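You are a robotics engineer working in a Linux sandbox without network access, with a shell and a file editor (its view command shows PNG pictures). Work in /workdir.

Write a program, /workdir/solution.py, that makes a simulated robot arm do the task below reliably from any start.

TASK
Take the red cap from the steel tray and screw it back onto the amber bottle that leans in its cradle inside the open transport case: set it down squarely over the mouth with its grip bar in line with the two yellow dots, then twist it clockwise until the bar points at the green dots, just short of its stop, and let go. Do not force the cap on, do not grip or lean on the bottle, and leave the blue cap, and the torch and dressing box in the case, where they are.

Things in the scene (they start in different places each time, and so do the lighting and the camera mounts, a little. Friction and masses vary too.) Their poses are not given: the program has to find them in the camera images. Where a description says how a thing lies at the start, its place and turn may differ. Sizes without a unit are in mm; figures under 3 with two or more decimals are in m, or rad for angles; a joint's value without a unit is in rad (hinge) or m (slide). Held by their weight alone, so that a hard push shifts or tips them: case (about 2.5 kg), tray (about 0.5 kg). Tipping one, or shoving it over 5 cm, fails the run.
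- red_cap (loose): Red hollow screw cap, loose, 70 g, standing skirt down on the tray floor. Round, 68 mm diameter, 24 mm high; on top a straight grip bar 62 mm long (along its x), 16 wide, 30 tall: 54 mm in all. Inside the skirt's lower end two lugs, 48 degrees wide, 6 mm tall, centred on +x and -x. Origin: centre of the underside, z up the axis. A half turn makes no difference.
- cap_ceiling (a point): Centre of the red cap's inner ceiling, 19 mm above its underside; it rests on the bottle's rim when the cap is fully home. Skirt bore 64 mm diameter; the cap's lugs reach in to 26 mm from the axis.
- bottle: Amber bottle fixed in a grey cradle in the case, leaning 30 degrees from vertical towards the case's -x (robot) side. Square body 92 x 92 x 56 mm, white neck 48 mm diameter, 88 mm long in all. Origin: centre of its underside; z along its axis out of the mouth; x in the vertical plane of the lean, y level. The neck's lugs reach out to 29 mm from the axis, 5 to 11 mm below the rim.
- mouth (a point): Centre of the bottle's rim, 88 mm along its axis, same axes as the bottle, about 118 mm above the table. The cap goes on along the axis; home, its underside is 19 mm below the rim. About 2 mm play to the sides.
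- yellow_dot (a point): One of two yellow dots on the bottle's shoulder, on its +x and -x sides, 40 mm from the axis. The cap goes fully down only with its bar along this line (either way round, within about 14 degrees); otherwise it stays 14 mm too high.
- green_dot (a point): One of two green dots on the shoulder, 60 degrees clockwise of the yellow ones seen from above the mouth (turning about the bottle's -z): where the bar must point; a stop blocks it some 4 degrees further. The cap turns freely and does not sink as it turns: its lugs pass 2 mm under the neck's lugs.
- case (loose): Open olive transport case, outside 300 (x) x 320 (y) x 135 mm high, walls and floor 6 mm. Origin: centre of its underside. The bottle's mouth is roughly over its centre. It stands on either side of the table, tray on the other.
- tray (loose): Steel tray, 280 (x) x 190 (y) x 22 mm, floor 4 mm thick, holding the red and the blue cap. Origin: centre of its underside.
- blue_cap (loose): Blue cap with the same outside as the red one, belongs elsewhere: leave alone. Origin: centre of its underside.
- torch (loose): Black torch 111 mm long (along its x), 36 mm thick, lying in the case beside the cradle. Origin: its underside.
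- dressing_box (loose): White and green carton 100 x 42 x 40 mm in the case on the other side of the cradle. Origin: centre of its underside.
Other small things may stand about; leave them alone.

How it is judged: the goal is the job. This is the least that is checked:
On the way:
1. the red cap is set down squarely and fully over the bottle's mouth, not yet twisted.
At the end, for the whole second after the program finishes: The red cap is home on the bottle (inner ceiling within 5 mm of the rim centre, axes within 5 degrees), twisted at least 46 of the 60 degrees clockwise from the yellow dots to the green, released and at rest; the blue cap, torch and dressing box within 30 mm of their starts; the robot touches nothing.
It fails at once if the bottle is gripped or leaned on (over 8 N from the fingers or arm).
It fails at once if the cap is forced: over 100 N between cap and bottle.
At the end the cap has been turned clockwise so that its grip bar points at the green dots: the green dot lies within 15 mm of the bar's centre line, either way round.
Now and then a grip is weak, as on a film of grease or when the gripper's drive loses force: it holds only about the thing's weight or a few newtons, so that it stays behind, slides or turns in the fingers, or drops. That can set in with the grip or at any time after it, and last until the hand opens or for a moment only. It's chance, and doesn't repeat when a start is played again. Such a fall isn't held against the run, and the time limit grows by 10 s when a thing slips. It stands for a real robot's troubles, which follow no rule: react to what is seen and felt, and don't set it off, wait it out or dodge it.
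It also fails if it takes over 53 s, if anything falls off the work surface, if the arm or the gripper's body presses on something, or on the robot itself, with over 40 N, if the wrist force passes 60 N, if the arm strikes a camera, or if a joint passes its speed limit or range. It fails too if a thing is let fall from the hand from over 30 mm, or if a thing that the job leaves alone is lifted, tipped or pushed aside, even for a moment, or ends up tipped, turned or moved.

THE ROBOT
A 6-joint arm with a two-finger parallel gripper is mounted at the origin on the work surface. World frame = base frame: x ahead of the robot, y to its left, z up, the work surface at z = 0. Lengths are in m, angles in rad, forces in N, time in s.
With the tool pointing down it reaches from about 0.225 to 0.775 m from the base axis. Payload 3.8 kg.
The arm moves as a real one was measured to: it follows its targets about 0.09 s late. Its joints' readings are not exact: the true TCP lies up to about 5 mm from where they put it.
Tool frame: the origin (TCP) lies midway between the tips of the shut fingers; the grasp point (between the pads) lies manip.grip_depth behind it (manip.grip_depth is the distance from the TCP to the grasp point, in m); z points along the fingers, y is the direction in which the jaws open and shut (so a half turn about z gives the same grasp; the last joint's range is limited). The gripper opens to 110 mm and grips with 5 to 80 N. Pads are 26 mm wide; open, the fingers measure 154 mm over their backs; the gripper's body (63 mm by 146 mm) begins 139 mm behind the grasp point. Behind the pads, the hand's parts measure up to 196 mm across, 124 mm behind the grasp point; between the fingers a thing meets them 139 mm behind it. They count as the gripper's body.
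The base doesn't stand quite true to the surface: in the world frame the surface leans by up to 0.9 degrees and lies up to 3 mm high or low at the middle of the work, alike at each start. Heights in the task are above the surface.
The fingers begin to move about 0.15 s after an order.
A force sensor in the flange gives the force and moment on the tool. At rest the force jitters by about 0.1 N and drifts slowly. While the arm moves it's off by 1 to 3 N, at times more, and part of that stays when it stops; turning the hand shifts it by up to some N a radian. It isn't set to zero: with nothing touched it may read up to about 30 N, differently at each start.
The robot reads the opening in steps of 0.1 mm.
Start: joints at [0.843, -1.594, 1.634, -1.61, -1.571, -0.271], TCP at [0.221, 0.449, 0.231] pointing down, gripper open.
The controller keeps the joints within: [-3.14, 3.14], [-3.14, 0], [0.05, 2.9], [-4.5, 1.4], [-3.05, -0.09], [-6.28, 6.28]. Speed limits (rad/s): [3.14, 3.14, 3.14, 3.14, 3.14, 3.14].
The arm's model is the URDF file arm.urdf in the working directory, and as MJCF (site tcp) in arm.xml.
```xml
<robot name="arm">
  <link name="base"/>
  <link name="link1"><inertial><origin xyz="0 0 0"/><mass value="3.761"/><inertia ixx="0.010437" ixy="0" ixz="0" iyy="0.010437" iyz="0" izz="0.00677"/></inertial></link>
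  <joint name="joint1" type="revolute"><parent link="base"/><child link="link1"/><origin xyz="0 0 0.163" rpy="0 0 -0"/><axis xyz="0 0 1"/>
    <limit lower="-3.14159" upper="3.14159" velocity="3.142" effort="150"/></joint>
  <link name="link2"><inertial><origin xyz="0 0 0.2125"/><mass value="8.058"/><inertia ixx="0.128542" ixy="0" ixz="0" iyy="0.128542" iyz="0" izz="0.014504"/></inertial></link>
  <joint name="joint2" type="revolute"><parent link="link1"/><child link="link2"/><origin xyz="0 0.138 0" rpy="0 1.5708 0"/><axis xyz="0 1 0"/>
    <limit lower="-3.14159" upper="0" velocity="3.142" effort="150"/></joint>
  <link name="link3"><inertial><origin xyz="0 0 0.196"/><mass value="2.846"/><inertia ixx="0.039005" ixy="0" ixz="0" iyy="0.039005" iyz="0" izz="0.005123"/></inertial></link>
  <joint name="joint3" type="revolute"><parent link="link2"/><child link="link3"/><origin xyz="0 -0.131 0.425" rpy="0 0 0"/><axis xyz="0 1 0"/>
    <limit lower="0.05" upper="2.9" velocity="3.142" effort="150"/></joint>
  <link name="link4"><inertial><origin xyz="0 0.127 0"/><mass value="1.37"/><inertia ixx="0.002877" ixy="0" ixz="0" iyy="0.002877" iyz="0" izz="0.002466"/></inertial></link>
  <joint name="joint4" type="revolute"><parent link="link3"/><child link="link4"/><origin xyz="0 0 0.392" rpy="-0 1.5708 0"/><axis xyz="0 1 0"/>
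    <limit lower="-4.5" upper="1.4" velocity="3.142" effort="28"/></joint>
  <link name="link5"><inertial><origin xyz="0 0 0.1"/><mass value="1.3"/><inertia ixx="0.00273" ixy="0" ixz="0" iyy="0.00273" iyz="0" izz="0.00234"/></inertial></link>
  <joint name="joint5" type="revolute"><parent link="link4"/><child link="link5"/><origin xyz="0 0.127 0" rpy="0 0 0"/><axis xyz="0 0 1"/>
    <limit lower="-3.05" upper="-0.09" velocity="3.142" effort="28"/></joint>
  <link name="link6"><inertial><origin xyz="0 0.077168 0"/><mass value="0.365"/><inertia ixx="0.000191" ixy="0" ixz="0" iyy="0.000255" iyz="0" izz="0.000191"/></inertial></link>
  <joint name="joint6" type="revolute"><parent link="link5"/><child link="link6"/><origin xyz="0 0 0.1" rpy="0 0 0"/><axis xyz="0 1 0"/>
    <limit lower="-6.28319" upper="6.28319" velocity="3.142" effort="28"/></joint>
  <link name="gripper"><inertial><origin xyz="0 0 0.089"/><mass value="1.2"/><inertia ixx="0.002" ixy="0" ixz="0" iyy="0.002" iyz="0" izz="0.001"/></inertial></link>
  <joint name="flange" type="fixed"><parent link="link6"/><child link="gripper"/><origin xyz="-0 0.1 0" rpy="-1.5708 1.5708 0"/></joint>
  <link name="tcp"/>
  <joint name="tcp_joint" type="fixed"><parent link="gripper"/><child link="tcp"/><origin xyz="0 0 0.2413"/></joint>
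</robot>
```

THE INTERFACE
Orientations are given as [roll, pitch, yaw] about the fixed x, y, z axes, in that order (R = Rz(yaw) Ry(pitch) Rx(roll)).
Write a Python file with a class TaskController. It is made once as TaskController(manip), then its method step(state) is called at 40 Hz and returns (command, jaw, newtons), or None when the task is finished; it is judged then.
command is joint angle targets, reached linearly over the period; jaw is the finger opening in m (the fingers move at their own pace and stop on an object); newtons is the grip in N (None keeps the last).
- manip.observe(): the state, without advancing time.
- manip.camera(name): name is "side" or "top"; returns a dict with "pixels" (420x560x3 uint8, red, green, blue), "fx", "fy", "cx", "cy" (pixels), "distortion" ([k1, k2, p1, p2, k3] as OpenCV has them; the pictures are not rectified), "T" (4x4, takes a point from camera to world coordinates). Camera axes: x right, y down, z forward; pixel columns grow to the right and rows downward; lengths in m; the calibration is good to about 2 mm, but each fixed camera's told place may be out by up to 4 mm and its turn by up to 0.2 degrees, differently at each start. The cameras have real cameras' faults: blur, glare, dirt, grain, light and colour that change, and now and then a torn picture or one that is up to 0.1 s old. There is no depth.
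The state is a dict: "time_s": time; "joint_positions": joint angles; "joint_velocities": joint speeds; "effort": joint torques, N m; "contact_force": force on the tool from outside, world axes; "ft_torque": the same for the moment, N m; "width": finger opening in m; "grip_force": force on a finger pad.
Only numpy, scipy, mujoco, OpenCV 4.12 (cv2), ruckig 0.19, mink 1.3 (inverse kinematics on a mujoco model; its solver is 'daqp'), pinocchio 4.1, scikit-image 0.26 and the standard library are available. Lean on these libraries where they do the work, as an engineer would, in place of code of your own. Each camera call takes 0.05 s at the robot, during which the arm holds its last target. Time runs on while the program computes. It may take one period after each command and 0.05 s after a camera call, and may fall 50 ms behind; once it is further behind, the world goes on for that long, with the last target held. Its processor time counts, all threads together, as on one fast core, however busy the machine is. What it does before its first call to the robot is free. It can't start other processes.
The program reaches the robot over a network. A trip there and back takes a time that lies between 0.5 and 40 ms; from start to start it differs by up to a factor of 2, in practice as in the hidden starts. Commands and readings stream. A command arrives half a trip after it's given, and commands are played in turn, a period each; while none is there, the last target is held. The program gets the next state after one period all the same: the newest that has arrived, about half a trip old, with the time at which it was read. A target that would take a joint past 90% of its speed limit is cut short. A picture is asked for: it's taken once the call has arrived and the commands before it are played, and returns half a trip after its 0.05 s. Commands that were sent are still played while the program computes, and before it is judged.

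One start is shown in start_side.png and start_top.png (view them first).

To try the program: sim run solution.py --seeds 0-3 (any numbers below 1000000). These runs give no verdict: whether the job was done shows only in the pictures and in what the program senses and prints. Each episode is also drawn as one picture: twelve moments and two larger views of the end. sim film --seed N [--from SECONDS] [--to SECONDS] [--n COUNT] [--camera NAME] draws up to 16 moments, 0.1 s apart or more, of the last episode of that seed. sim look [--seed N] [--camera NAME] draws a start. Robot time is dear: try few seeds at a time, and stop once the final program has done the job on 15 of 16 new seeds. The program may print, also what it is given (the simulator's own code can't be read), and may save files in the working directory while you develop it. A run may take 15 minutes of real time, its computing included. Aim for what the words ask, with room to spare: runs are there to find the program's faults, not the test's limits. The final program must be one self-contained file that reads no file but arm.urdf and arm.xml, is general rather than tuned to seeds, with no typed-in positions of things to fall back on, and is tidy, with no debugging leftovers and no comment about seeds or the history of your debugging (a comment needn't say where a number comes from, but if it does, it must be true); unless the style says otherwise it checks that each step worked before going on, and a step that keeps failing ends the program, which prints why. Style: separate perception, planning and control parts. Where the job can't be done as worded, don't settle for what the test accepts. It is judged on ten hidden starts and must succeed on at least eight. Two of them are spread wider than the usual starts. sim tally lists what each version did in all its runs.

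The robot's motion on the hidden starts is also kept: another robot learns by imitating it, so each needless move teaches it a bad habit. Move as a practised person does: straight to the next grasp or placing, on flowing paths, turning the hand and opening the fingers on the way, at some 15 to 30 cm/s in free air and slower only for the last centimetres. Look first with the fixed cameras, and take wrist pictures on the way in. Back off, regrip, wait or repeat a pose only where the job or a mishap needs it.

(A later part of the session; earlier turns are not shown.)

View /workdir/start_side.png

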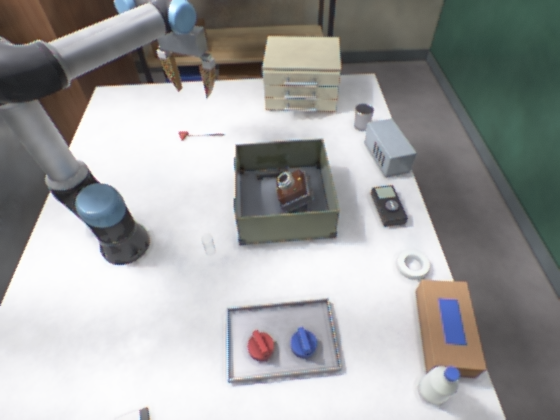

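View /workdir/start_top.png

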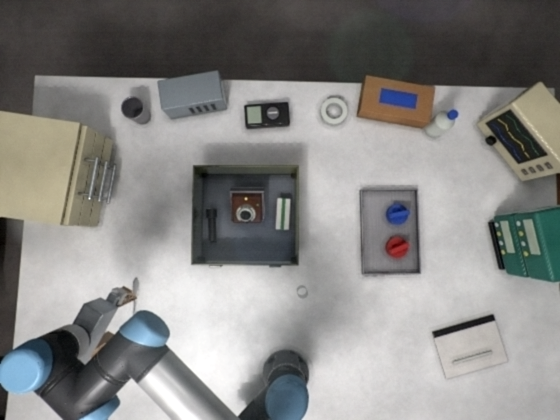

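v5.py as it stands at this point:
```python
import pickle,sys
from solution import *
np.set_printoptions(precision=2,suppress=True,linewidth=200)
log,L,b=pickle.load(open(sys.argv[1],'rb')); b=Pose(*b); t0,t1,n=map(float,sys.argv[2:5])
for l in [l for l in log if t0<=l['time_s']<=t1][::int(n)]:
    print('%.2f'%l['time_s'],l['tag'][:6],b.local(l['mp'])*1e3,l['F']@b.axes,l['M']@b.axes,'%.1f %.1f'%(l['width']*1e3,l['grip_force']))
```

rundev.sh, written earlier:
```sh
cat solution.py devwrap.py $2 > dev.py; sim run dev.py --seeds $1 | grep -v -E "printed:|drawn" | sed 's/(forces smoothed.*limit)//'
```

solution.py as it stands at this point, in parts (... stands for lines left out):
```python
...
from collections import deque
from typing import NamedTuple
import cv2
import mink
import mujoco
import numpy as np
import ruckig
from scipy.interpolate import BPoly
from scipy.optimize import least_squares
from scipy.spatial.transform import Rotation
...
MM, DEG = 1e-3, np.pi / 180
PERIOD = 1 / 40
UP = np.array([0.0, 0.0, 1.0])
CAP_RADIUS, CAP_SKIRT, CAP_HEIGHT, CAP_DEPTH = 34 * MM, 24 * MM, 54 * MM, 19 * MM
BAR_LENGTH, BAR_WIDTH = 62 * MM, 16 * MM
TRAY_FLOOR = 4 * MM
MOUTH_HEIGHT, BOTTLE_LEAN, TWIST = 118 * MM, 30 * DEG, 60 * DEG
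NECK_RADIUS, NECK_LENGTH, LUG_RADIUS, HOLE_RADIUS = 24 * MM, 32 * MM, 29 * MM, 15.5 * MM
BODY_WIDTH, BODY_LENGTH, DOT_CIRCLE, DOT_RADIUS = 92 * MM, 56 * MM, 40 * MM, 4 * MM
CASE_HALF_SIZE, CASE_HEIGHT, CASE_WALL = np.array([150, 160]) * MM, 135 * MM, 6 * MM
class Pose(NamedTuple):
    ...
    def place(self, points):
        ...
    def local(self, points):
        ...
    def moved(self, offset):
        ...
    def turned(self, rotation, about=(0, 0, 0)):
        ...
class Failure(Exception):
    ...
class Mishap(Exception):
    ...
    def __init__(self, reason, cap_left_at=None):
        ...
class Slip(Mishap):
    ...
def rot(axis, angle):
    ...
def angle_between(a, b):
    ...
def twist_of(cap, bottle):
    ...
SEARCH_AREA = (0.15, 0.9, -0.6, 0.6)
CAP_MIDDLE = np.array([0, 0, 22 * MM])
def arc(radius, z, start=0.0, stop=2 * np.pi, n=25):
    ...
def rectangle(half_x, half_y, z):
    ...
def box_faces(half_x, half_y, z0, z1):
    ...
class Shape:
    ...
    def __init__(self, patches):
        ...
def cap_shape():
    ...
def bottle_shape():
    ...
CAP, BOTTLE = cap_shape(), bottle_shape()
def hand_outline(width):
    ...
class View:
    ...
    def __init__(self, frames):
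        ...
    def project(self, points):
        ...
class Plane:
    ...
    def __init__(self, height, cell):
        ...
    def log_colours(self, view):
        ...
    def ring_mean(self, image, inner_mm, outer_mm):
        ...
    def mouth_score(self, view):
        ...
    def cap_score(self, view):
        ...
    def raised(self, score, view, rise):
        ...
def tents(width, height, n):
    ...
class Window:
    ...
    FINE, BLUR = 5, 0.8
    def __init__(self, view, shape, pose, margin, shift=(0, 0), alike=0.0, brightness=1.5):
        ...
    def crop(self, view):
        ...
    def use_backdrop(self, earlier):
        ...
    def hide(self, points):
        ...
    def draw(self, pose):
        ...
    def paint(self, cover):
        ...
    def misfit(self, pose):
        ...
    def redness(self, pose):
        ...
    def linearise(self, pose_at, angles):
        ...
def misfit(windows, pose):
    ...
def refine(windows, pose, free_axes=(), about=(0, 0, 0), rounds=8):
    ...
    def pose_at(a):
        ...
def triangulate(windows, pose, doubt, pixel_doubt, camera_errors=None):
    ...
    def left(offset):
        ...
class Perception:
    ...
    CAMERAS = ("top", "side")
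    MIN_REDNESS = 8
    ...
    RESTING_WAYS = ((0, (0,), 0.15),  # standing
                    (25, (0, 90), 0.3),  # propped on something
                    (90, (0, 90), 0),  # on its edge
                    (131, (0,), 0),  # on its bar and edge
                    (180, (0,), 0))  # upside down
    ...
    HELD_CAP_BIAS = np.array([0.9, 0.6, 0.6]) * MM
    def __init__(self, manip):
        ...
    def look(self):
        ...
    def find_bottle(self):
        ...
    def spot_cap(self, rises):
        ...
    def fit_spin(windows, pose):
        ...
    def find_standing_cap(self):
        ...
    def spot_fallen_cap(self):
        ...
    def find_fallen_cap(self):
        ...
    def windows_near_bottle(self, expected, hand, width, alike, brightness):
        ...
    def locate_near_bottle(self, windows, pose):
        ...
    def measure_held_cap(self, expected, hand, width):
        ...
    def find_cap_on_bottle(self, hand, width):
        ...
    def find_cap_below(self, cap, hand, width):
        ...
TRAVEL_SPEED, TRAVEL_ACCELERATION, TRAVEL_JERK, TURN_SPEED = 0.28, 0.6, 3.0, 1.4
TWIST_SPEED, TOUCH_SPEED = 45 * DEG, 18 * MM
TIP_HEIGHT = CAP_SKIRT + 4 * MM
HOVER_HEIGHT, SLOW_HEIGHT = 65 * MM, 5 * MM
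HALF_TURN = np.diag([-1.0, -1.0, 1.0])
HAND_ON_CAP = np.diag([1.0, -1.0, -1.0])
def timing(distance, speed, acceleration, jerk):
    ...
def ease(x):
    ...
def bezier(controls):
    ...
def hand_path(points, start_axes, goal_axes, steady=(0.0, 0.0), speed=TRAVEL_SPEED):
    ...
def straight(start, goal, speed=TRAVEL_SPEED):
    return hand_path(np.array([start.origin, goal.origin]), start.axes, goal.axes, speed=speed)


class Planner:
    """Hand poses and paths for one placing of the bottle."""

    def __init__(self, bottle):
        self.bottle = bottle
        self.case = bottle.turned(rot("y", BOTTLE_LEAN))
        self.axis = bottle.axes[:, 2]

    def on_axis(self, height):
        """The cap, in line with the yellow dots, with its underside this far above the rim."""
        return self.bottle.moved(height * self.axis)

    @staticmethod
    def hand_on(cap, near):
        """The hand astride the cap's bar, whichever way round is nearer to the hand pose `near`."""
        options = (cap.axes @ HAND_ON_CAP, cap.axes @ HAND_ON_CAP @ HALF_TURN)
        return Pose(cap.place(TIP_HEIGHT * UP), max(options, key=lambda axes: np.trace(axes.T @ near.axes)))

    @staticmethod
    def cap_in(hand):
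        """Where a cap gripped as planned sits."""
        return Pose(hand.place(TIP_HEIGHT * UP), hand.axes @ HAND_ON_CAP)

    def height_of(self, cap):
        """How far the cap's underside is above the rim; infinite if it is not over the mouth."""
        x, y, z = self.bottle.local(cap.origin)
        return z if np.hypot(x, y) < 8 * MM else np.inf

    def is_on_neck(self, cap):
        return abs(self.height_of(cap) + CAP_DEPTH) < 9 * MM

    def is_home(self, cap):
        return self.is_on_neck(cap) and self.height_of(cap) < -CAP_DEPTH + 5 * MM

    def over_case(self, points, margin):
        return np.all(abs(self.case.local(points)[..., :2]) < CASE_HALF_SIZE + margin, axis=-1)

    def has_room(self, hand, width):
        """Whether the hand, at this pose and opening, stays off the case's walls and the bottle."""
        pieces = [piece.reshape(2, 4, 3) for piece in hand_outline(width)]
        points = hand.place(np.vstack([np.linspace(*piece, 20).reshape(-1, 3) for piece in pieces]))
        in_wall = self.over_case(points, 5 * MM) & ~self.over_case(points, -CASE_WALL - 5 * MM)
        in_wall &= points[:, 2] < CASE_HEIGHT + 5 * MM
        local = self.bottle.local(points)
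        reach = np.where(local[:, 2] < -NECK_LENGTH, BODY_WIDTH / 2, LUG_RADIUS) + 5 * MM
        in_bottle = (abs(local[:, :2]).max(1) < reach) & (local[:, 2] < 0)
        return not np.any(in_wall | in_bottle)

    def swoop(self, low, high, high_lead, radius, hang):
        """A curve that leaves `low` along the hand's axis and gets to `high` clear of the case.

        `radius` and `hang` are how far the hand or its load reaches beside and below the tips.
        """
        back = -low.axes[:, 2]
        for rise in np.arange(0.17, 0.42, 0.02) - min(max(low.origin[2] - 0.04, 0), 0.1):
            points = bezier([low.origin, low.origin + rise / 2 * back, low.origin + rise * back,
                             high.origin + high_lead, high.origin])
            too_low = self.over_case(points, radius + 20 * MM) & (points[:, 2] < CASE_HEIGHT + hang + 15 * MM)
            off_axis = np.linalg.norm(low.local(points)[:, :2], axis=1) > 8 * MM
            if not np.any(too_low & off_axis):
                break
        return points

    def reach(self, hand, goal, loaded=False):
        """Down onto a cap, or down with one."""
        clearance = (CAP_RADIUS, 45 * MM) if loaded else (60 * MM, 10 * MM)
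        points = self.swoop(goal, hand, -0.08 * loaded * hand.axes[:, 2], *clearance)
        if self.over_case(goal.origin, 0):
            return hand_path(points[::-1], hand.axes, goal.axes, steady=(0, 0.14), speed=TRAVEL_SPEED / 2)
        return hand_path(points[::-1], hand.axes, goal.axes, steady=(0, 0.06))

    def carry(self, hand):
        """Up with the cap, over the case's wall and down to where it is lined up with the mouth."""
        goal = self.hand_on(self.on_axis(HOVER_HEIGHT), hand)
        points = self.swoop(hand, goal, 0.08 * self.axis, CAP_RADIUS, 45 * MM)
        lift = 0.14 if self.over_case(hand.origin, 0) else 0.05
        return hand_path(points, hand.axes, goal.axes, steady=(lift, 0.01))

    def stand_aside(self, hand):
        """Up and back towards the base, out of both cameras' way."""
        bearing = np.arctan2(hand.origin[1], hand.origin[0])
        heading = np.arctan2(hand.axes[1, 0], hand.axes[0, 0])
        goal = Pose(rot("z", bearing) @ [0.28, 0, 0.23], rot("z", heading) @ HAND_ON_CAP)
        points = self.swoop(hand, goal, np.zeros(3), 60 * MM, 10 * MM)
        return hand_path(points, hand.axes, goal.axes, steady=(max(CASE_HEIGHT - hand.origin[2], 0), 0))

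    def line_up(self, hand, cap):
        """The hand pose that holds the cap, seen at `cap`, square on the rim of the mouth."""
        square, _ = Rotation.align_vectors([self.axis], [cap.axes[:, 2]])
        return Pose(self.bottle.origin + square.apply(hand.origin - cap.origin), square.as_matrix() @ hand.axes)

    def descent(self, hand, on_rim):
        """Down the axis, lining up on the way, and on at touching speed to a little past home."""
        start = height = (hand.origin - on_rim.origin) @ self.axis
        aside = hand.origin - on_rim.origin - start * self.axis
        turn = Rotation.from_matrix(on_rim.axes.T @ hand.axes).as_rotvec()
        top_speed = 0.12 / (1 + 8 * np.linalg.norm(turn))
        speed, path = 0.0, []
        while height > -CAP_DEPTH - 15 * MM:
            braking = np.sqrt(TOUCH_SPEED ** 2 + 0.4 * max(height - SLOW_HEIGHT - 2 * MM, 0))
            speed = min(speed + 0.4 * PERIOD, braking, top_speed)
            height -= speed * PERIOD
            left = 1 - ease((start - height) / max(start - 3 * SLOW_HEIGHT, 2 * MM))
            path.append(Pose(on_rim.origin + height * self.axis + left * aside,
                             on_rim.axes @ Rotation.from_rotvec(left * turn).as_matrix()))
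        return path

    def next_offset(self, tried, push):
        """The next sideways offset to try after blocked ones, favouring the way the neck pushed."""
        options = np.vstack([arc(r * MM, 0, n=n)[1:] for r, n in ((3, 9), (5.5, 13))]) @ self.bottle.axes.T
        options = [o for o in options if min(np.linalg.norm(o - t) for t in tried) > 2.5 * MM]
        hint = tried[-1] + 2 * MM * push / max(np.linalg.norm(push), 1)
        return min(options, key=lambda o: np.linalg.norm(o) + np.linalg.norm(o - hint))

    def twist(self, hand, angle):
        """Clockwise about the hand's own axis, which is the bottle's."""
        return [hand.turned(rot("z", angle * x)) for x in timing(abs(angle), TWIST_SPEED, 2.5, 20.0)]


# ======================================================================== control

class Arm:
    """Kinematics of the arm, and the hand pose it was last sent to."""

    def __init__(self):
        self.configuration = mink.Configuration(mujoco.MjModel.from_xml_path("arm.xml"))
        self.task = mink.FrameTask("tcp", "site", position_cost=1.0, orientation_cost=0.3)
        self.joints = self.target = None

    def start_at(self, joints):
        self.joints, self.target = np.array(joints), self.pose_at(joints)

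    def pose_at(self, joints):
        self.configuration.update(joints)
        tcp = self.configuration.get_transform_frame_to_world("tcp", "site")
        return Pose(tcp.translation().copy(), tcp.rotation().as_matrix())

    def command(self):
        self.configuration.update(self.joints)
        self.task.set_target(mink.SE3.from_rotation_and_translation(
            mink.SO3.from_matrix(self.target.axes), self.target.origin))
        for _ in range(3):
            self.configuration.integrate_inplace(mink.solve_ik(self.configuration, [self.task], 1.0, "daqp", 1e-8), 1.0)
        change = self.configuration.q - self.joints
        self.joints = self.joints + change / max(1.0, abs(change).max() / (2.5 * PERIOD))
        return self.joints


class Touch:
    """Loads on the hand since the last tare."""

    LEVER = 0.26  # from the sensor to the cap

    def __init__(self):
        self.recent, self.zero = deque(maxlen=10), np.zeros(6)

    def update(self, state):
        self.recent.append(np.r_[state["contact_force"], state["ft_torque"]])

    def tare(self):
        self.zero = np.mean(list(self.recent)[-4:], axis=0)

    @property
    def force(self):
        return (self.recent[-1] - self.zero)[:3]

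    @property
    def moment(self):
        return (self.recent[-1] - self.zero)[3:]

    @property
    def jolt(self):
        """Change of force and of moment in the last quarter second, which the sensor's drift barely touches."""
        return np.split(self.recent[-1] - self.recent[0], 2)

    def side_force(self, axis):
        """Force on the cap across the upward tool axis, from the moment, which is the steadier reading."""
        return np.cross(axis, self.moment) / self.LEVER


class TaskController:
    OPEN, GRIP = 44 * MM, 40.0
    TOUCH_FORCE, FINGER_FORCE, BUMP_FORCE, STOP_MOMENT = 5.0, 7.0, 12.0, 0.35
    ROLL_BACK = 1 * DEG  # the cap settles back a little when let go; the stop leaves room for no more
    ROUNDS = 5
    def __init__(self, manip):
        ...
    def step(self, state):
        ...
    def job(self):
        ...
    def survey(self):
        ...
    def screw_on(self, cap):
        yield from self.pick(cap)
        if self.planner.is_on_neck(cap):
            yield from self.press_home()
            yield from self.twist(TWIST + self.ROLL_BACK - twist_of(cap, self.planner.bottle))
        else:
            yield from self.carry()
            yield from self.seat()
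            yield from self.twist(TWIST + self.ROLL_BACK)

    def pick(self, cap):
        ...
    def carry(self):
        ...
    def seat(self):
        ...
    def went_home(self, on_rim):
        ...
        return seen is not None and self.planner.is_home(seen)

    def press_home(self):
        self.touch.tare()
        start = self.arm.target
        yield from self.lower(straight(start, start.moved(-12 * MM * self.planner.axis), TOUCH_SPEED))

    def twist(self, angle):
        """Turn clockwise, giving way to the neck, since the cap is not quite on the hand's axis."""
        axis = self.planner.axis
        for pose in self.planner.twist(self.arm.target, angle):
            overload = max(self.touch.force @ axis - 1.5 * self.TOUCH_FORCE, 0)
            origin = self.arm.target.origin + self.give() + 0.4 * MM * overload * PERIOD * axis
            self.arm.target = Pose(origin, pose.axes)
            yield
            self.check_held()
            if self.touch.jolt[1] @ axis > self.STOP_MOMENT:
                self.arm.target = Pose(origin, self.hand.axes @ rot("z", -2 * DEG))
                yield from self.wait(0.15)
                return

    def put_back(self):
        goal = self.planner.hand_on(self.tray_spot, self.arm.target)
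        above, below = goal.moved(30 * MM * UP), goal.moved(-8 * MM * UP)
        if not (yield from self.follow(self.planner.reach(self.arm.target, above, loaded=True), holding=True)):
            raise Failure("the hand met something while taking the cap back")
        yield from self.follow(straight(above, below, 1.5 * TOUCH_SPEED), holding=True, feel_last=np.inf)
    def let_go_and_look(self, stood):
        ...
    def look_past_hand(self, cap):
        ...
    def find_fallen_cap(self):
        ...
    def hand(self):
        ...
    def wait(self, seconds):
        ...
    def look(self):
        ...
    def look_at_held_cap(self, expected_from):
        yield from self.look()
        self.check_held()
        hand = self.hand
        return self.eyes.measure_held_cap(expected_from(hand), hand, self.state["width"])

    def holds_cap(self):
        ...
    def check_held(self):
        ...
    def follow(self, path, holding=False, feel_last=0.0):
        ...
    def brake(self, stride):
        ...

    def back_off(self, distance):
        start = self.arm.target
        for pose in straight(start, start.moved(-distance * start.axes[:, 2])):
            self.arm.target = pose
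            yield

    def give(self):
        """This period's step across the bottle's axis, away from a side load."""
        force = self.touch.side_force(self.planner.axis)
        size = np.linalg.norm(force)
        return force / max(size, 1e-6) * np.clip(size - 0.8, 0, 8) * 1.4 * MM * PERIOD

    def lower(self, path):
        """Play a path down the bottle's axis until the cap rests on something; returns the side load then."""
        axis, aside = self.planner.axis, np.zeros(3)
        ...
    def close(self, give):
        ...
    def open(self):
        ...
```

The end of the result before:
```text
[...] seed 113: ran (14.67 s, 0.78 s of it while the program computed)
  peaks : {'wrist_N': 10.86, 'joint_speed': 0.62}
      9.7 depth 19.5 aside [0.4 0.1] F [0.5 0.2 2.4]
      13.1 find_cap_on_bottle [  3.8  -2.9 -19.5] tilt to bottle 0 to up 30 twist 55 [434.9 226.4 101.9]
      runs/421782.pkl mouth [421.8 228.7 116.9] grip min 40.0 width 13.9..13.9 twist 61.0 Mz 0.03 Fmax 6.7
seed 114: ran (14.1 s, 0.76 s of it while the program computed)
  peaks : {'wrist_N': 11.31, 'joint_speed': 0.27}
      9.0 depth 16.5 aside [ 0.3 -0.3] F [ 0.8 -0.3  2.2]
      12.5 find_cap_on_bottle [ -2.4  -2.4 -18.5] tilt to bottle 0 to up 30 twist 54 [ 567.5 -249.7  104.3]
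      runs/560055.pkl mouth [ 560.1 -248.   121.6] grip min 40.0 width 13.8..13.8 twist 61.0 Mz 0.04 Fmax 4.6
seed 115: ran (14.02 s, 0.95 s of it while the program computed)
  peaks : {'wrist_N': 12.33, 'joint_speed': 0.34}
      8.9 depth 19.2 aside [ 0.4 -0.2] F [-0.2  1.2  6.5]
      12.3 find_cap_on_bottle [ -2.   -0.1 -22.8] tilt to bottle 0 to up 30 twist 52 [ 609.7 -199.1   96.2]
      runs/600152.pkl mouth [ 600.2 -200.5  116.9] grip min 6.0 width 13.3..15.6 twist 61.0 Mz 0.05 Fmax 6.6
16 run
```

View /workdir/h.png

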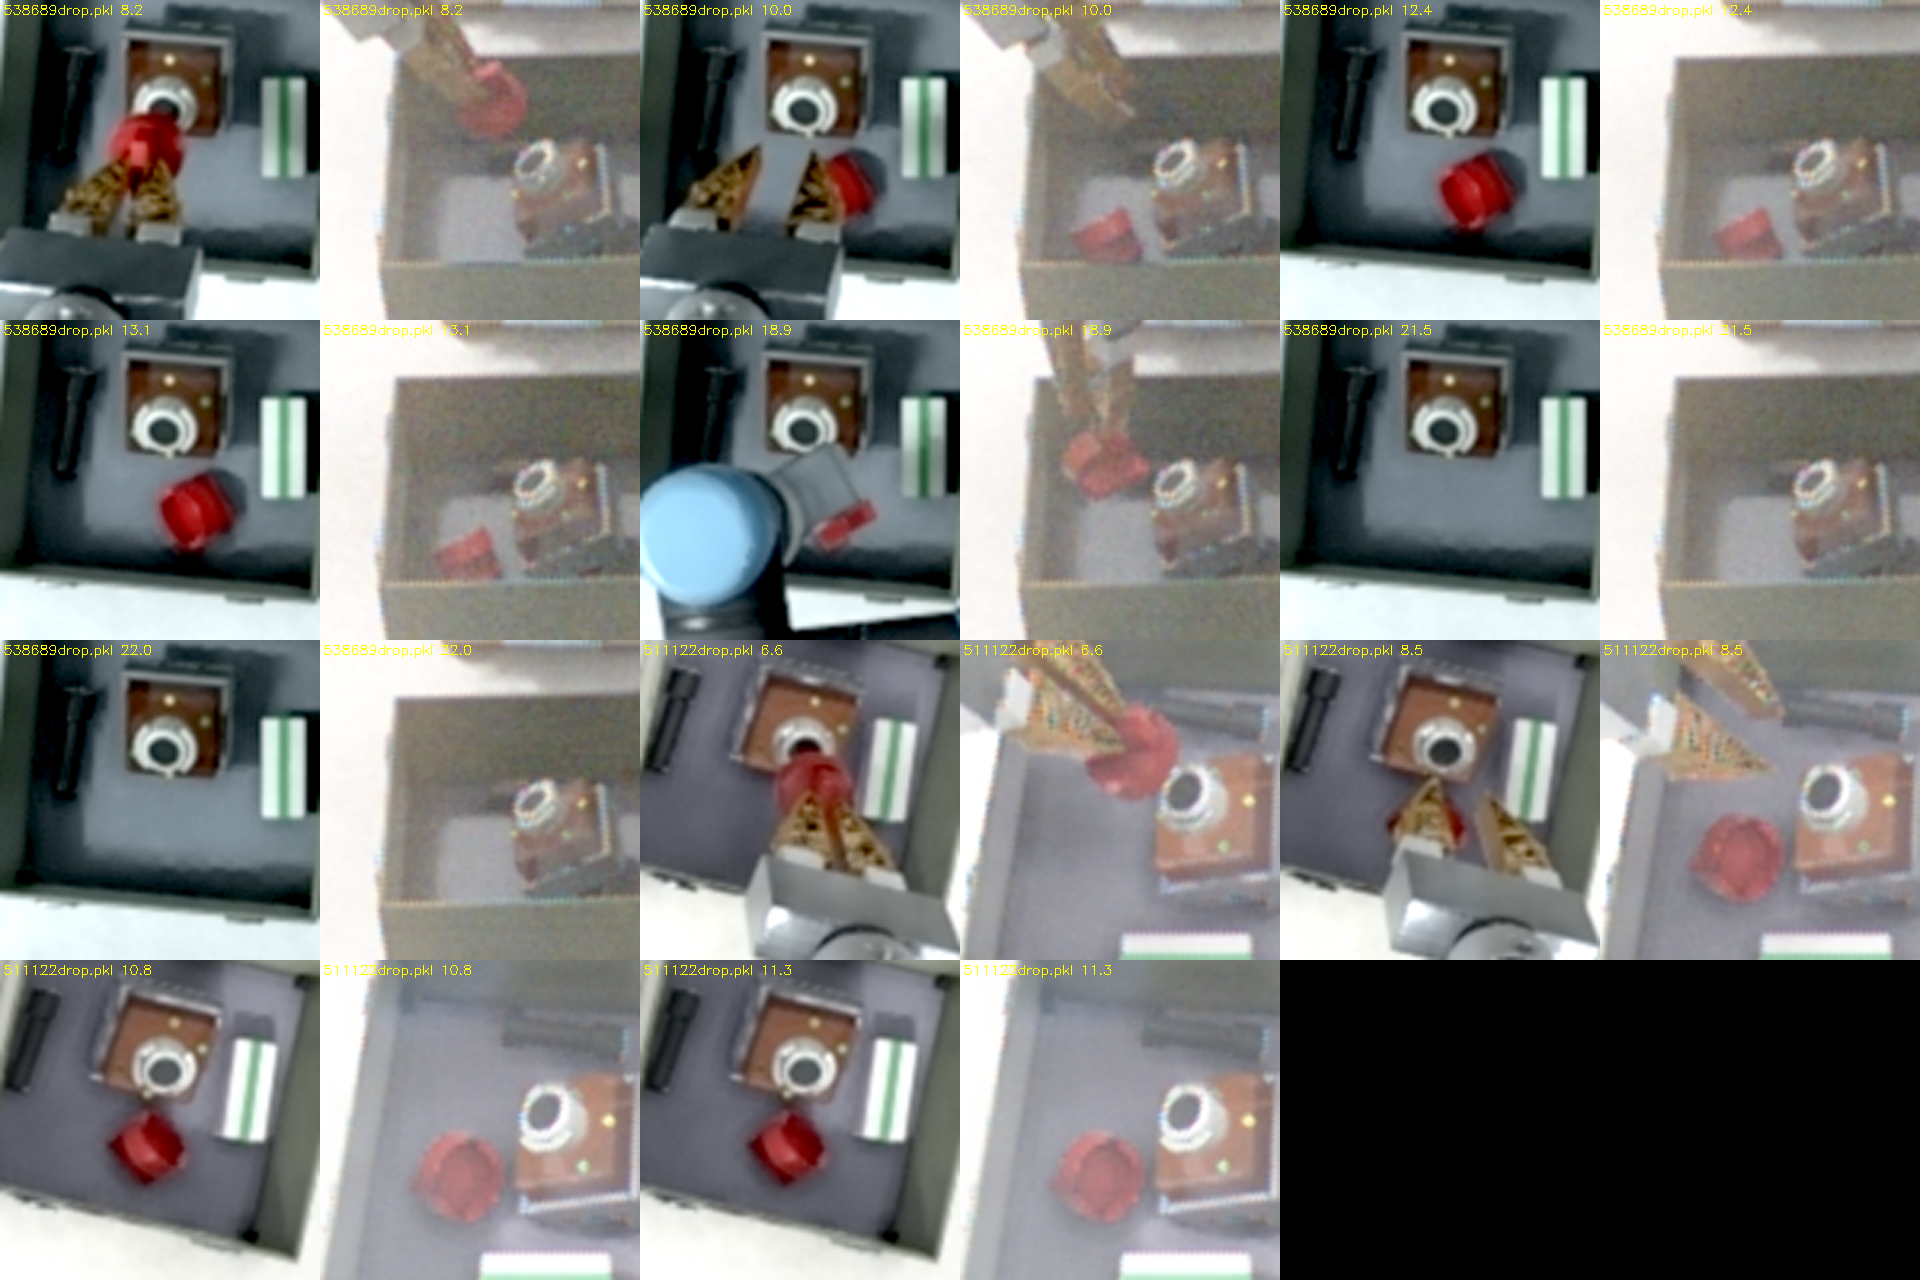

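```bash
cd /workdir; cat > f_roll.py <<'E'

SUFFIX='roll'
_B2=TaskController
class TaskController(_B2):
    def twist(s,a):
        yield from super().twist(a)
        b=s.planner.bottle; p0=s.arm.target.origin
        if LEAN is not None:
            t0=s.touch.side_force(s.planner.axis)
            for i in range(50):
                f=s.touch.side_force(s.planner.axis)+b.axes@LEAN
                s.arm.target=s.arm.target.moved(f*1.4*MM*PERIOD); yield
            print('  leaned',(s.arm.target.origin-p0)@b.axes*1e3,t0@b.axes,s.touch.side_force(s.planner.axis)@b.axes,'Mz',s.touch.moment@b.axes[:,2])
        yield from s.look(); s.eyes.find_cap_on_bottle(s.hand,s.state['width'])
        yield from s.open()
        yield from s.look(); s.eyes.find_cap_on_bottle(s.hand,s.state['width'])
    def job(s):
        yield from super().job()
        yield from s.wait(3)
        yield from s.look(); s.eyes.find_cap_on_bottle(s.hand,s.state['width'])
E
for L in None "np.array([-3.,0,0])" ; do (cat f_roll.py; echo "LEAN=$L") > f1.py; echo $L; sh rundev.sh 108,115 f1.py | grep -E "leaned|on_bottle|seed|grip"; done
```

```text
None
seed 108: ran (21.39 s, 1.12 s of it while the program computed)
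      13.8 find_cap_on_bottle [  1.4   2.9 -20.6] tilt to bottle 0 to up 30 twist 54 [575.8 113.7 102.6]
      14.7 find_cap_on_bottle [ -0.4   1.6 -19.5] tilt to bottle 0 to up 30 twist 59 [573.6 112.7 102.7]
      16.3 find_cap_on_bottle [ -2.1  -1.4 -18.3] tilt to bottle 0 to up 30 twist 52 [571.2 109.9 102.8]
      19.9 find_cap_on_bottle [ -2.2  -1.3 -18.4] tilt to bottle 0 to up 30 twist 52 [571.2 110.  102.7]
      runs/564070roll.pkl mouth [564.1 112.  119.7] grip min 1.6 width 13.9..43.1 twist 61.0 Mz 0.05 Fmax 5.1
seed 115: ran (19.12 s, 1.57 s of it while the program computed)
      11.0 find_cap_on_bottle [  2.3   1.  -19.8] tilt to bottle 0 to up 30 twist 92 [ 611.7 -197.6  100.9]
      12.0 find_cap_on_bottle [ -1.9  -1.1 -19.7] tilt to bottle 0 to up 30 twist 53 [ 608.4 -200.3   98.9]
      13.7 find_cap_on_bottle [ -1.6  -0.9 -21.1] tilt to bottle 0 to up 30 twist 52 [ 609.3 -199.9   97.9]
      17.5 find_cap_on_bottle [ -1.8  -1.4 -19.8] tilt to bottle 0 to up 30 twist 53 [ 608.6 -200.5   98.8]
      runs/600152roll.pkl mouth [ 600.2 -200.5  116.9] grip min 0.0 width 13.9..43.1 twist 61.0 Mz 0.20 Fmax 7.8
np.array([-3.,0,0])
seed 108: ran (22.64 s, 1.81 s of it while the program computed)
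      leaned [-1.2  0.  -0. ] [-1.  -0.7 -0. ] [ 3. -0.  0.] Mz 0.026795108121397244
      14.7 find_cap_on_bottle [  0.2   3.1 -21.3] tilt to bottle 0 to up 30 twist 55 [575.1 114.  101.3]
      15.6 find_cap_on_bottle [ -2.4  -1.  -19.2] tilt to bottle 0 to up 30 twist 54 [571.5 110.3 101.9]
      17.4 find_cap_on_bottle [ -2.1  -1.2 -18.5] tilt to bottle 0 to up 30 twist 51 [571.4 110.1 102.7]
      21.1 find_cap_on_bottle [ -2.1  -1.2 -18.5] tilt to bottle 0 to up 30 twist 51 [571.3 110.1 102.7]
      runs/564070roll.pkl mouth [564.1 112.  119.7] grip min 0.0 width 13.9..43.1 twist 61.0 Mz 0.05 Fmax 4.1
seed 115: ran (20.42 s, 1.61 s of it while the program computed)
      leaned [-2.  -0.2 -0. ] [-4.7 -0.1 -0. ] [3. 0. 0.] Mz 0.036809064664052635
      12.6 find_cap_on_bottle [  1.2   0.9 -19.8] tilt to bottle 0 to up 30 twist 94 [ 610.8 -197.9  100.3]
      13.6 find_cap_on_bottle [ -2.1  -0.8 -20.4] tilt to bottle 0 to up 30 twist 54 [ 608.6 -199.9   98.2]
      15.3 find_cap_on_bottle [ -1.6   0.1 -23.5] tilt to bottle 0 to up 30 twist 52 [ 610.4 -198.8   95.8]
      18.9 find_cap_on_bottle [ -1.3   1.2 -26.3] tilt to bottle 0 to up 30 twist 52 [ 611.9 -197.4   93.5]
      runs/600152roll.pkl mouth [ 600.2 -200.5  116.9] grip min 0.0 width 13.9..43.1 twist 61.0 Mz 0.17 Fmax 7.3
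```

```bash
cd /workdir; sed -i '/yield from s.look(); s.eyes.find_cap_on_bottle(s.hand,s.state\[.width.\])/d; /yield from s.open()/d; /def job/,$d' f_roll.py; for L in "np.array([-2.6,-1.5,0])" "np.array([-1.7,-2.5,0])" ; do (cat f_roll.py; echo "LEAN=$L") > f1.py; echo $L; sh rundev.sh 108,115 f1.py | grep -E "leaned|on_bottle|seed|grip"; done
```

```text
np.array([-2.6,-1.5,0])
seed 108: ran (16.92 s, 0.51 s of it while the program computed)
      leaned [-1.3 -1.  -0. ] [-1.1 -0.6  0. ] [2.6 0.9 0. ] Mz 0.04995529324182867
      15.3 find_cap_on_bottle [ -1.9  -1.2 -18.5] tilt to bottle 0 to up 30 twist 52 [571.5 110.1 102.8]
      runs/564070roll.pkl mouth [564.1 112.  119.7] grip min 40.0 width 13.9..13.9 twist 61.0 Mz 0.06 Fmax 3.9
seed 115: ran (15.49 s, 1.12 s of it while the program computed)
      leaned [-2.  -0.9 -0. ] [-4.8 -0.1  0. ] [ 2.6  1.5 -0. ] Mz 0.039864871960023425
      13.8 find_cap_on_bottle [ -1.9  -0.9 -20.6] tilt to bottle 0 to up 30 twist 52 [ 608.9 -200.    98.2]
      runs/600152roll.pkl mouth [ 600.2 -200.5  116.9] grip min 40.0 width 13.9..13.9 twist 61.0 Mz 0.19 Fmax 6.9
np.array([-1.7,-2.5,0])
seed 108: ran (17.18 s, 0.77 s of it while the program computed)
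      leaned [-1.2 -2.1 -0. ] [-1.  -0.7 -0. ] [ 1.6  1.  -0. ] Mz 0.04921085354265409
      15.5 find_cap_on_bottle [ -1.8  -1.2 -18.3] tilt to bottle 0 to up 30 twist 52 [571.5 110.  102.9]
      runs/564070roll.pkl mouth [564.1 112.  119.7] grip min 40.0 width 13.9..13.9 twist 61.0 Mz 0.06 Fmax 4.0
seed 115: ran (15.05 s, 0.68 s of it while the program computed)
      leaned [-1.9 -2.2 -0. ] [-4.7 -0.1 -0. ] [1.6 1.8 0. ] Mz 0.024999388817247954
      13.5 find_cap_on_bottle [ -1.2   0.8 -25.2] tilt to bottle 0 to up 30 twist 53 [ 611.4 -197.9   94.5]
      runs/600152roll.pkl mouth [ 600.2 -200.5  116.9] grip min 40.0 width 13.9..13.9 twist 61.0 Mz 0.21 Fmax 7.8
```

```bash
cd /workdir; cat > f1.py <<'E'

SUFFIX='cmp'
_B2=TaskController
class TaskController(_B2):
    def twist(s,a):
        yield from super().twist(a)
        yield from s.look()
        yield from s.open()
        yield from s.look()
E
sh rundev.sh 12,110 f1.py | grep -E "on_bottle|runs"
cat > cmp.py <<'E'
import pickle,glob,sys
from solution import *
rows=[]
for f in sys.argv[1:]:
  log,L,b=pickle.load(open(f,'rb')); b=Pose(*b)
  for cam in (0,1):
    row=[]
    for l in L[-3:]:
        v=View([l[2][cam]]*3); c=(v.project(b.origin+b.axes[:,2]*.015)).astype(int)-22; z=11
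        a=v.image[c[1]:c[1]+44,c[0]:c[0]+44,::-1]; a=np.clip(a/np.percentile(a,98),0,1)**.9*255
        a=cv2.resize(a,None,fx=z,fy=z,interpolation=cv2.INTER_CUBIC).clip(0,255).astype(np.uint8).copy()
        for k in range(0,44,4): a[k*z,::4]=a[::4,k*z]=(255,255,0)
        row+=[a]
    rows.append(np.hstack(row))
cv2.imwrite('h.png',np.vstack(rows))
E
python cmp.py runs/*cmp.pkl
```

View /workdir/h.png

```text
      13.6 find_cap_on_bottle [ -0.7  -1.9 -17.5] tilt to bottle 0 to up 30 twist 54 [ 562.2 -158.2  103.1]
      runs/554487cmp.pkl mouth [ 554.5 -155.   118.7] grip min 0.0 width 13.8..43.1 twist 61.0 Mz 0.29 Fmax 4.4
      13.8 find_cap_on_bottle [ -1.1  -0.9 -19.5] tilt to bottle 0 to up 30 twist 53 [ 575.9 -302.1  100.8]
      runs/567077cmp.pkl mouth [ 567.1 -301.1  118.2] grip min 0.0 width 13.9..43.1 twist 61.0 Mz 0.14 Fmax 5.4
```

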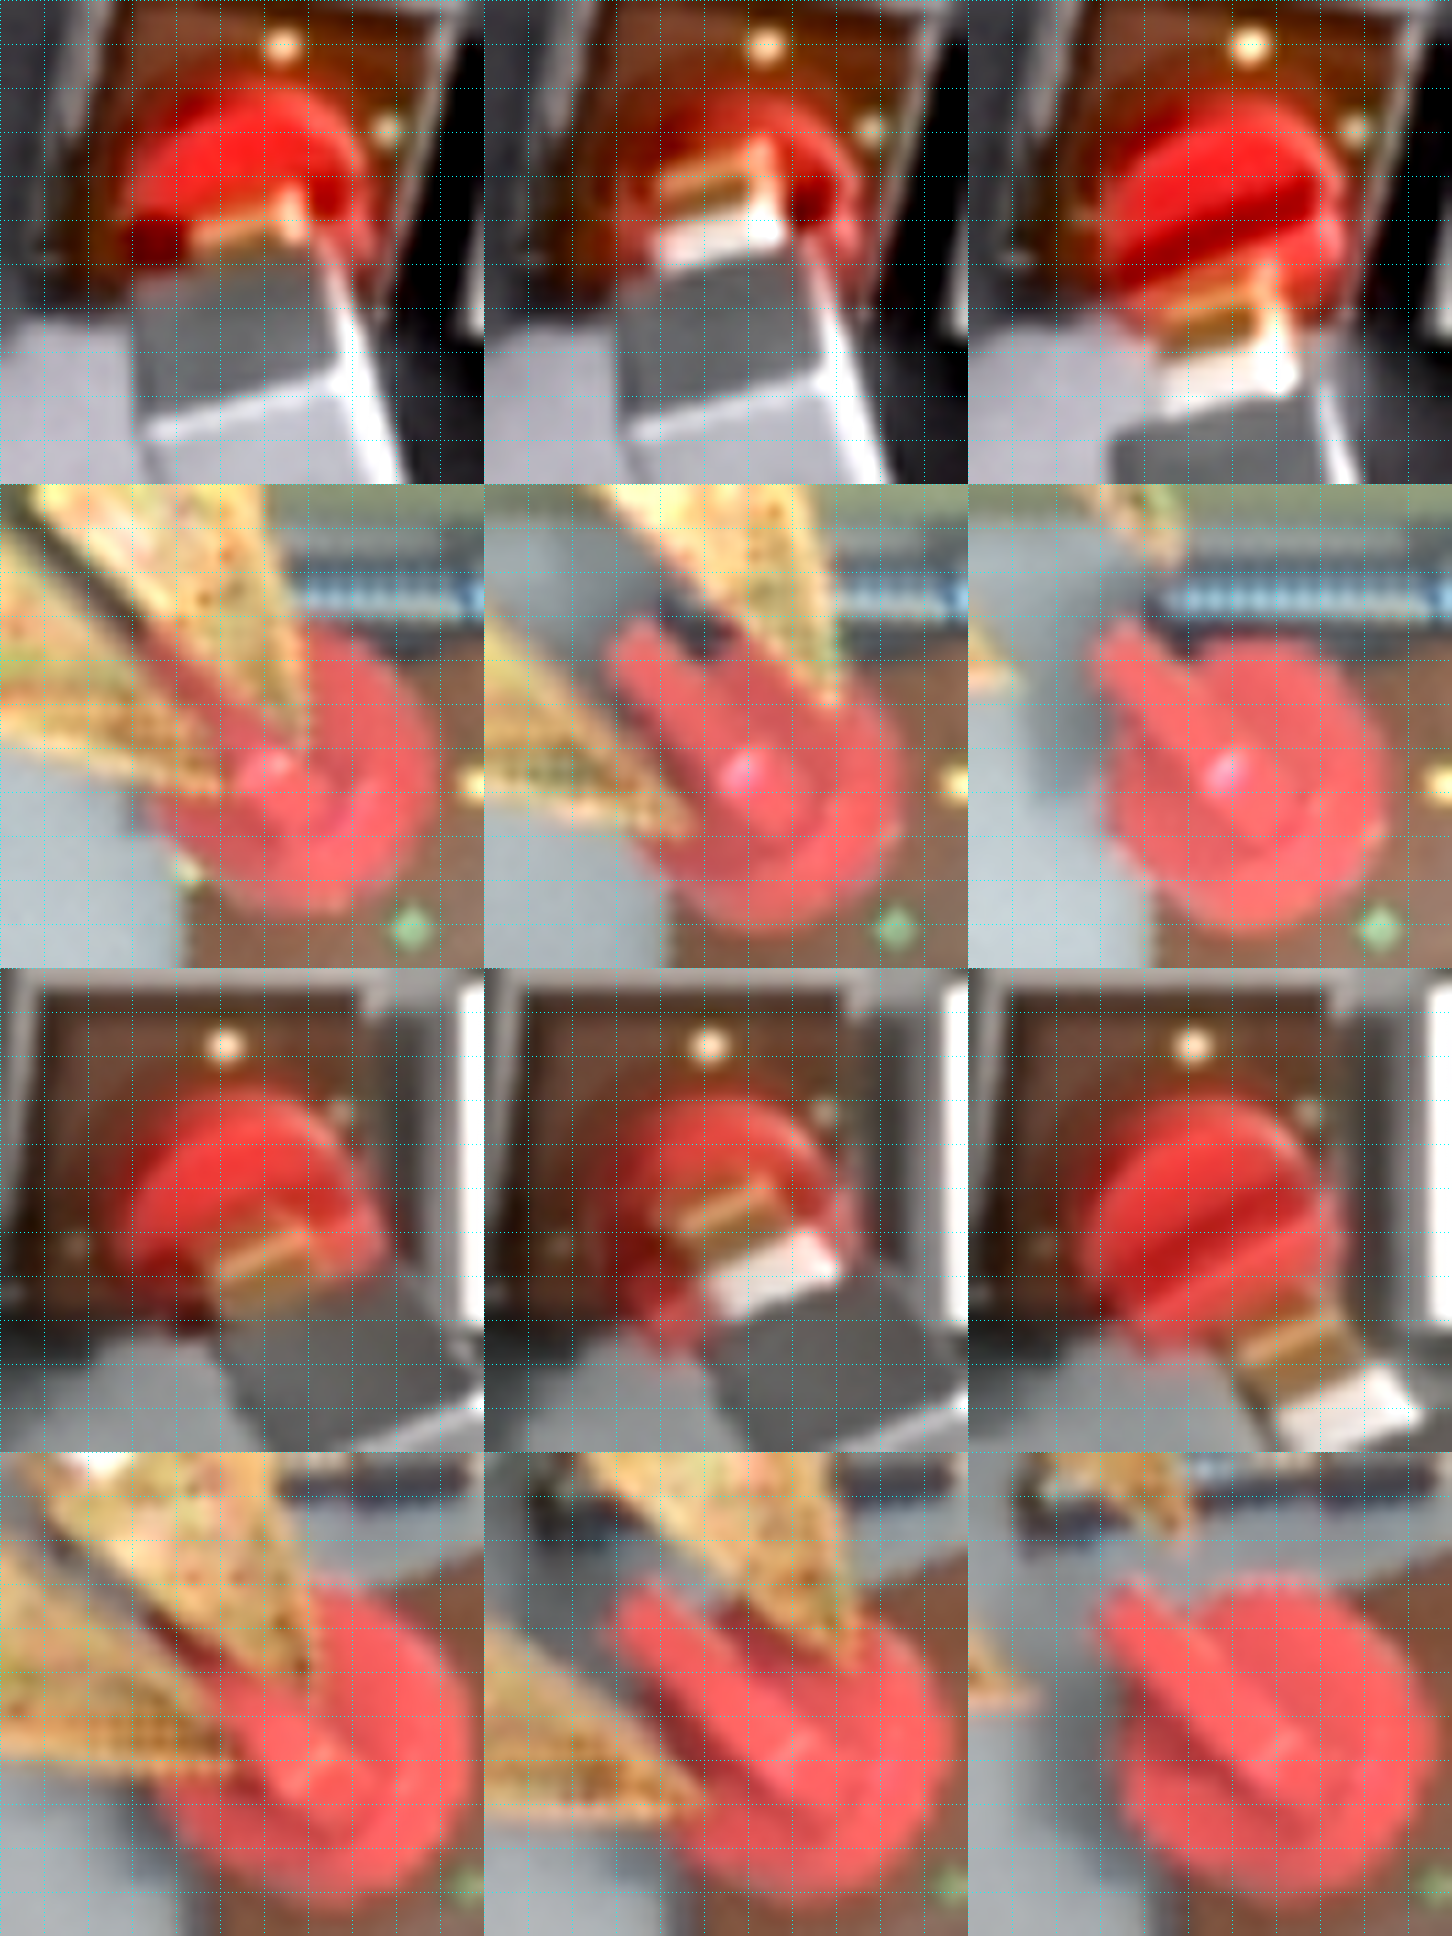

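```bash
cd /workdir; python - <<'E'
s=open('solution.py').read()
def rep(a,b,n=1):
    global s
    assert s.count(a)>=1,a
    s=s.replace(a,b)
a=s.index('    def twist(self, angle):'); b=s.index('            yield\n            self.check_held()\n            if self.touch.jolt[1]')
s=s[:a]+'''    def twist(self, angle):
        """Turn clockwise, giving way to the neck, since the cap is not quite on the hand's axis.

        A cap let go in the middle of its play rolls downhill and so untwists a little. It is
        therefore eased off the rim and leant lightly into the place where it will come to rest.
        """
        axis = self.planner.axis
        lean = -self.LEAN_FORCE * self.planner.bottle.axes @ rot("z", 90 * DEG - TWIST)[:, 0]
        lift = self.EASE_OFF + np.clip(self.touch.force @ axis, 0, 8) / self.STIFFNESS
        for pose in self.planner.twist(self.arm.target, angle):
            rise = min(lift, 0.15 * MM)
            lift -= rise
            origin = self.arm.target.origin + self.give(lean) + rise * axis
            self.arm.target = Pose(origin, pose.axes)
'''+s[b:]
rep('''    def give(self):
        """This period's step across the bottle's axis, away from a side load."""
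        force = self.touch.side_force(self.planner.axis)
''','''    def give(self, lean=0.0):
        """This period's step across the bottle's axis, away from a side load and along the force `lean`."""
        force = self.touch.side_force(self.planner.axis) + lean
''')
rep('''    ROLL_BACK = 1 * DEG  # the cap settles back a little when let go; the stop leaves room for no more
''','''    LEAN_FORCE, EASE_OFF, STIFFNESS = 3.5, 0.5 * MM, 10 / MM
''')
rep('TWIST + self.ROLL_BACK','TWIST')
rep('return abs(self.height_of(cap) + CAP_DEPTH) < 9 * MM','return -2 * CAP_DEPTH < self.height_of(cap) < -CAP_DEPTH / 2')
open('solution.py','w').write(s)
E
sh rundev.sh 108,110,112,115 | grep -v -E "measure_held|Done"; python v5.py runs/564070.pkl 10.6 13.2 5
```

```text
seed 108: ran (16.11 s, 0.97 s of it while the program computed)
  peaks : {'wrist_N': 9.91, 'joint_speed': 0.32}
      11.0 depth 19.3 aside [0.4 0. ] F [ 1.6 -0.3  2.3]
      14.4 find_cap_on_bottle [ -1.9  -1.2 -18.3] tilt to bottle 0 to up 30 twist 52 [571.5 110.1 103. ]
      runs/564070.pkl mouth [564.1 112.  119.7] grip min 40.0 width 13.9..13.9 twist 60.0 Mz 0.10 Fmax 6.4
seed 110: ran (32.85 s, 1.53 s of it while the program computed)
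  peaks : {'wrist_N': 12.17, 'joint_speed': 0.25}
      8.9 depth 14.1 aside [ 2.  -0.6] F [1.7 0.1 4.5]
      11.3 depth 14.5 aside [ 3.3 -0.3] F [ 1.4 -0.1  5. ]
      13.8 depth 14.5 aside [ 4.5 -2.9] F [-1.2 -0.5  2.5]
      17.8 depth 13.5 aside [ 2.9 -0.9] F [1.2 0.7 6.3]
      20.2 depth 13.6 aside [ 3.4 -0.3] F [1.3 1.  5.5]
      22.7 depth 13.8 aside [ 4.9 -3. ] F [-0.   1.2  5.6]
      25.8 find_cap_on_bottle [  0.2  -1.4 -20.6] tilt to bottle 0 to up 30 twist 14 [ 577.5 -302.6  100.5]
      31.2 find_cap_on_bottle [ -0.8  -4.4 -19.3] tilt to bottle 0 to up 30 twist 53 [ 576.  -305.6  101.1]
      runs/567077.pkl mouth [ 567.1 -301.1  118.2] grip min 8.6 width 13.2..15.4 twist 60.0 Mz 0.47 Fmax 6.7
seed 112: ran (16.07 s, 0.96 s of it while the program computed)
  peaks : {'wrist_N': 11.01, 'joint_speed': 0.44}
      11.1 depth 20.9 aside [0.2 0.1] F [0.7 0.6 2. ]
      14.5 find_cap_on_bottle [ -1.8  -1.6 -19.1] tilt to bottle 0 to up 30 twist 53 [499.6 239.   98.7]
      runs/492247.pkl mouth [492.2 242.5 116.2] grip min 40.0 width 13.9..14.0 twist 60.0 Mz -0.01 Fmax 6.2
seed 115: ran (14.07 s, 0.97 s of it while the program computed)
  peaks : {'wrist_N': 11.25, 'joint_speed': 0.34}
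      9.1 depth 19.2 aside [ 0.3 -0.2] F [0.5 0.  1.9]
      12.5 find_cap_on_bottle [ -1.6  -0.7 -21.2] tilt to bottle 0 to up 30 twist 53 [ 609.4 -199.7   97.7]
      runs/600152.pkl mouth [ 600.2 -200.5  116.9] grip min 40.0 width 13.9..13.9 twist 60.0 Mz 0.04 Fmax 3.5
4 run
10.60 seat [-3.17  3.62 10.74] [ 0.21 -0.21  0.57] [-0.01  0.01 -0.  ] 13.9 40.0
10.72 seat [-3.16  3.62  8.49] [0.29 0.25 0.26] [-0. -0.  0.] 13.9 40.0
10.85 seat [-3.17  3.62  6.24] [-0.12  0.19  1.31] [-0.02  0.02 -0.  ] 13.9 40.0
10.97 twist [-2.66  3.63  5.65] [ 1.59 -0.32  2.3 ] [-0.01 -0.17 -0.  ] 13.9 40.0
11.10 twist [-3.25  3.56  5.9 ] [0.49 0.12 0.34] [ 0.01 -0.    0.  ] 13.9 40.0
11.22 twist [-3.64  3.32  6.3 ] [0.98 0.92 0.25] [ 0.01 -0.01  0.01] 13.9 40.0
11.35 twist [-3.93  3.09  6.38] [ 1.87 -0.25 -0.1 ] [-0.03 -0.27  0.01] 13.9 40.0
11.47 twist [-4.15  2.86  6.42] [1.83 0.75 1.12] [ 0.06 -0.4   0.01] 13.9 40.0
11.60 twist [-4.24  2.7   6.46] [ 2.54 -0.49 -0.19] [ 0.07 -0.61  0.01] 13.9 40.0
11.72 twist [-4.3   2.51  6.47] [ 2.36  1.45 -0.02] [-0.07 -0.57  0.  ] 13.9 40.0
11.85 twist [-4.45  2.29  6.44] [ 1.62  0.18 -0.14] [-0.1  -0.4  -0.01] 13.9 40.0
11.97 twist [-4.59  2.08  6.44] [2.73 0.94 0.01] [-0.02 -0.56 -0.  ] 13.9 40.0
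12.10 twist [-4.68  1.85  6.45] [1.68 1.31 0.19] [-0.07 -0.53 -0.01] 13.9 40.0
12.22 twist [-4.9   1.62  6.41] [0.81 0.89 0.35] [-0.08 -0.24 -0.02] 13.9 40.0
12.35 twist [-5.3   1.39  6.33] [0.82 2.34 0.09] [-0.   -0.04 -0.03] 13.9 40.0
12.47 twist [-5.58  1.13  6.36] [ 0.54  0.45 -0.19] [-0.11 -0.21 -0.01] 13.9 40.0
12.60 twist [-5.59  0.92  6.48] [ 4.58  1.92 -0.56] [ 0.12 -1.23  0.06] 13.9 40.0
12.72 twist [-5.14  0.74  6.68] [ 5.5   2.01 -0.68] [ 0.21 -1.72  0.1 ] 13.9 40.0
12.85 let_go [-4.87  0.66  6.68] [4.66 2.31 0.29] [ 0.26 -1.41  0.08] 13.9 40.0
12.97 let_go [-5.41  0.57  6.45] [1.02 1.17 0.52] [-0.03 -0.13 -0.02] 30.7 0.0
13.10 let_go [-5.53  0.57  6.5 ] [1.14 1.32 0.04] [-0.03 -0.16 -0.01] 43.1 0.0
```

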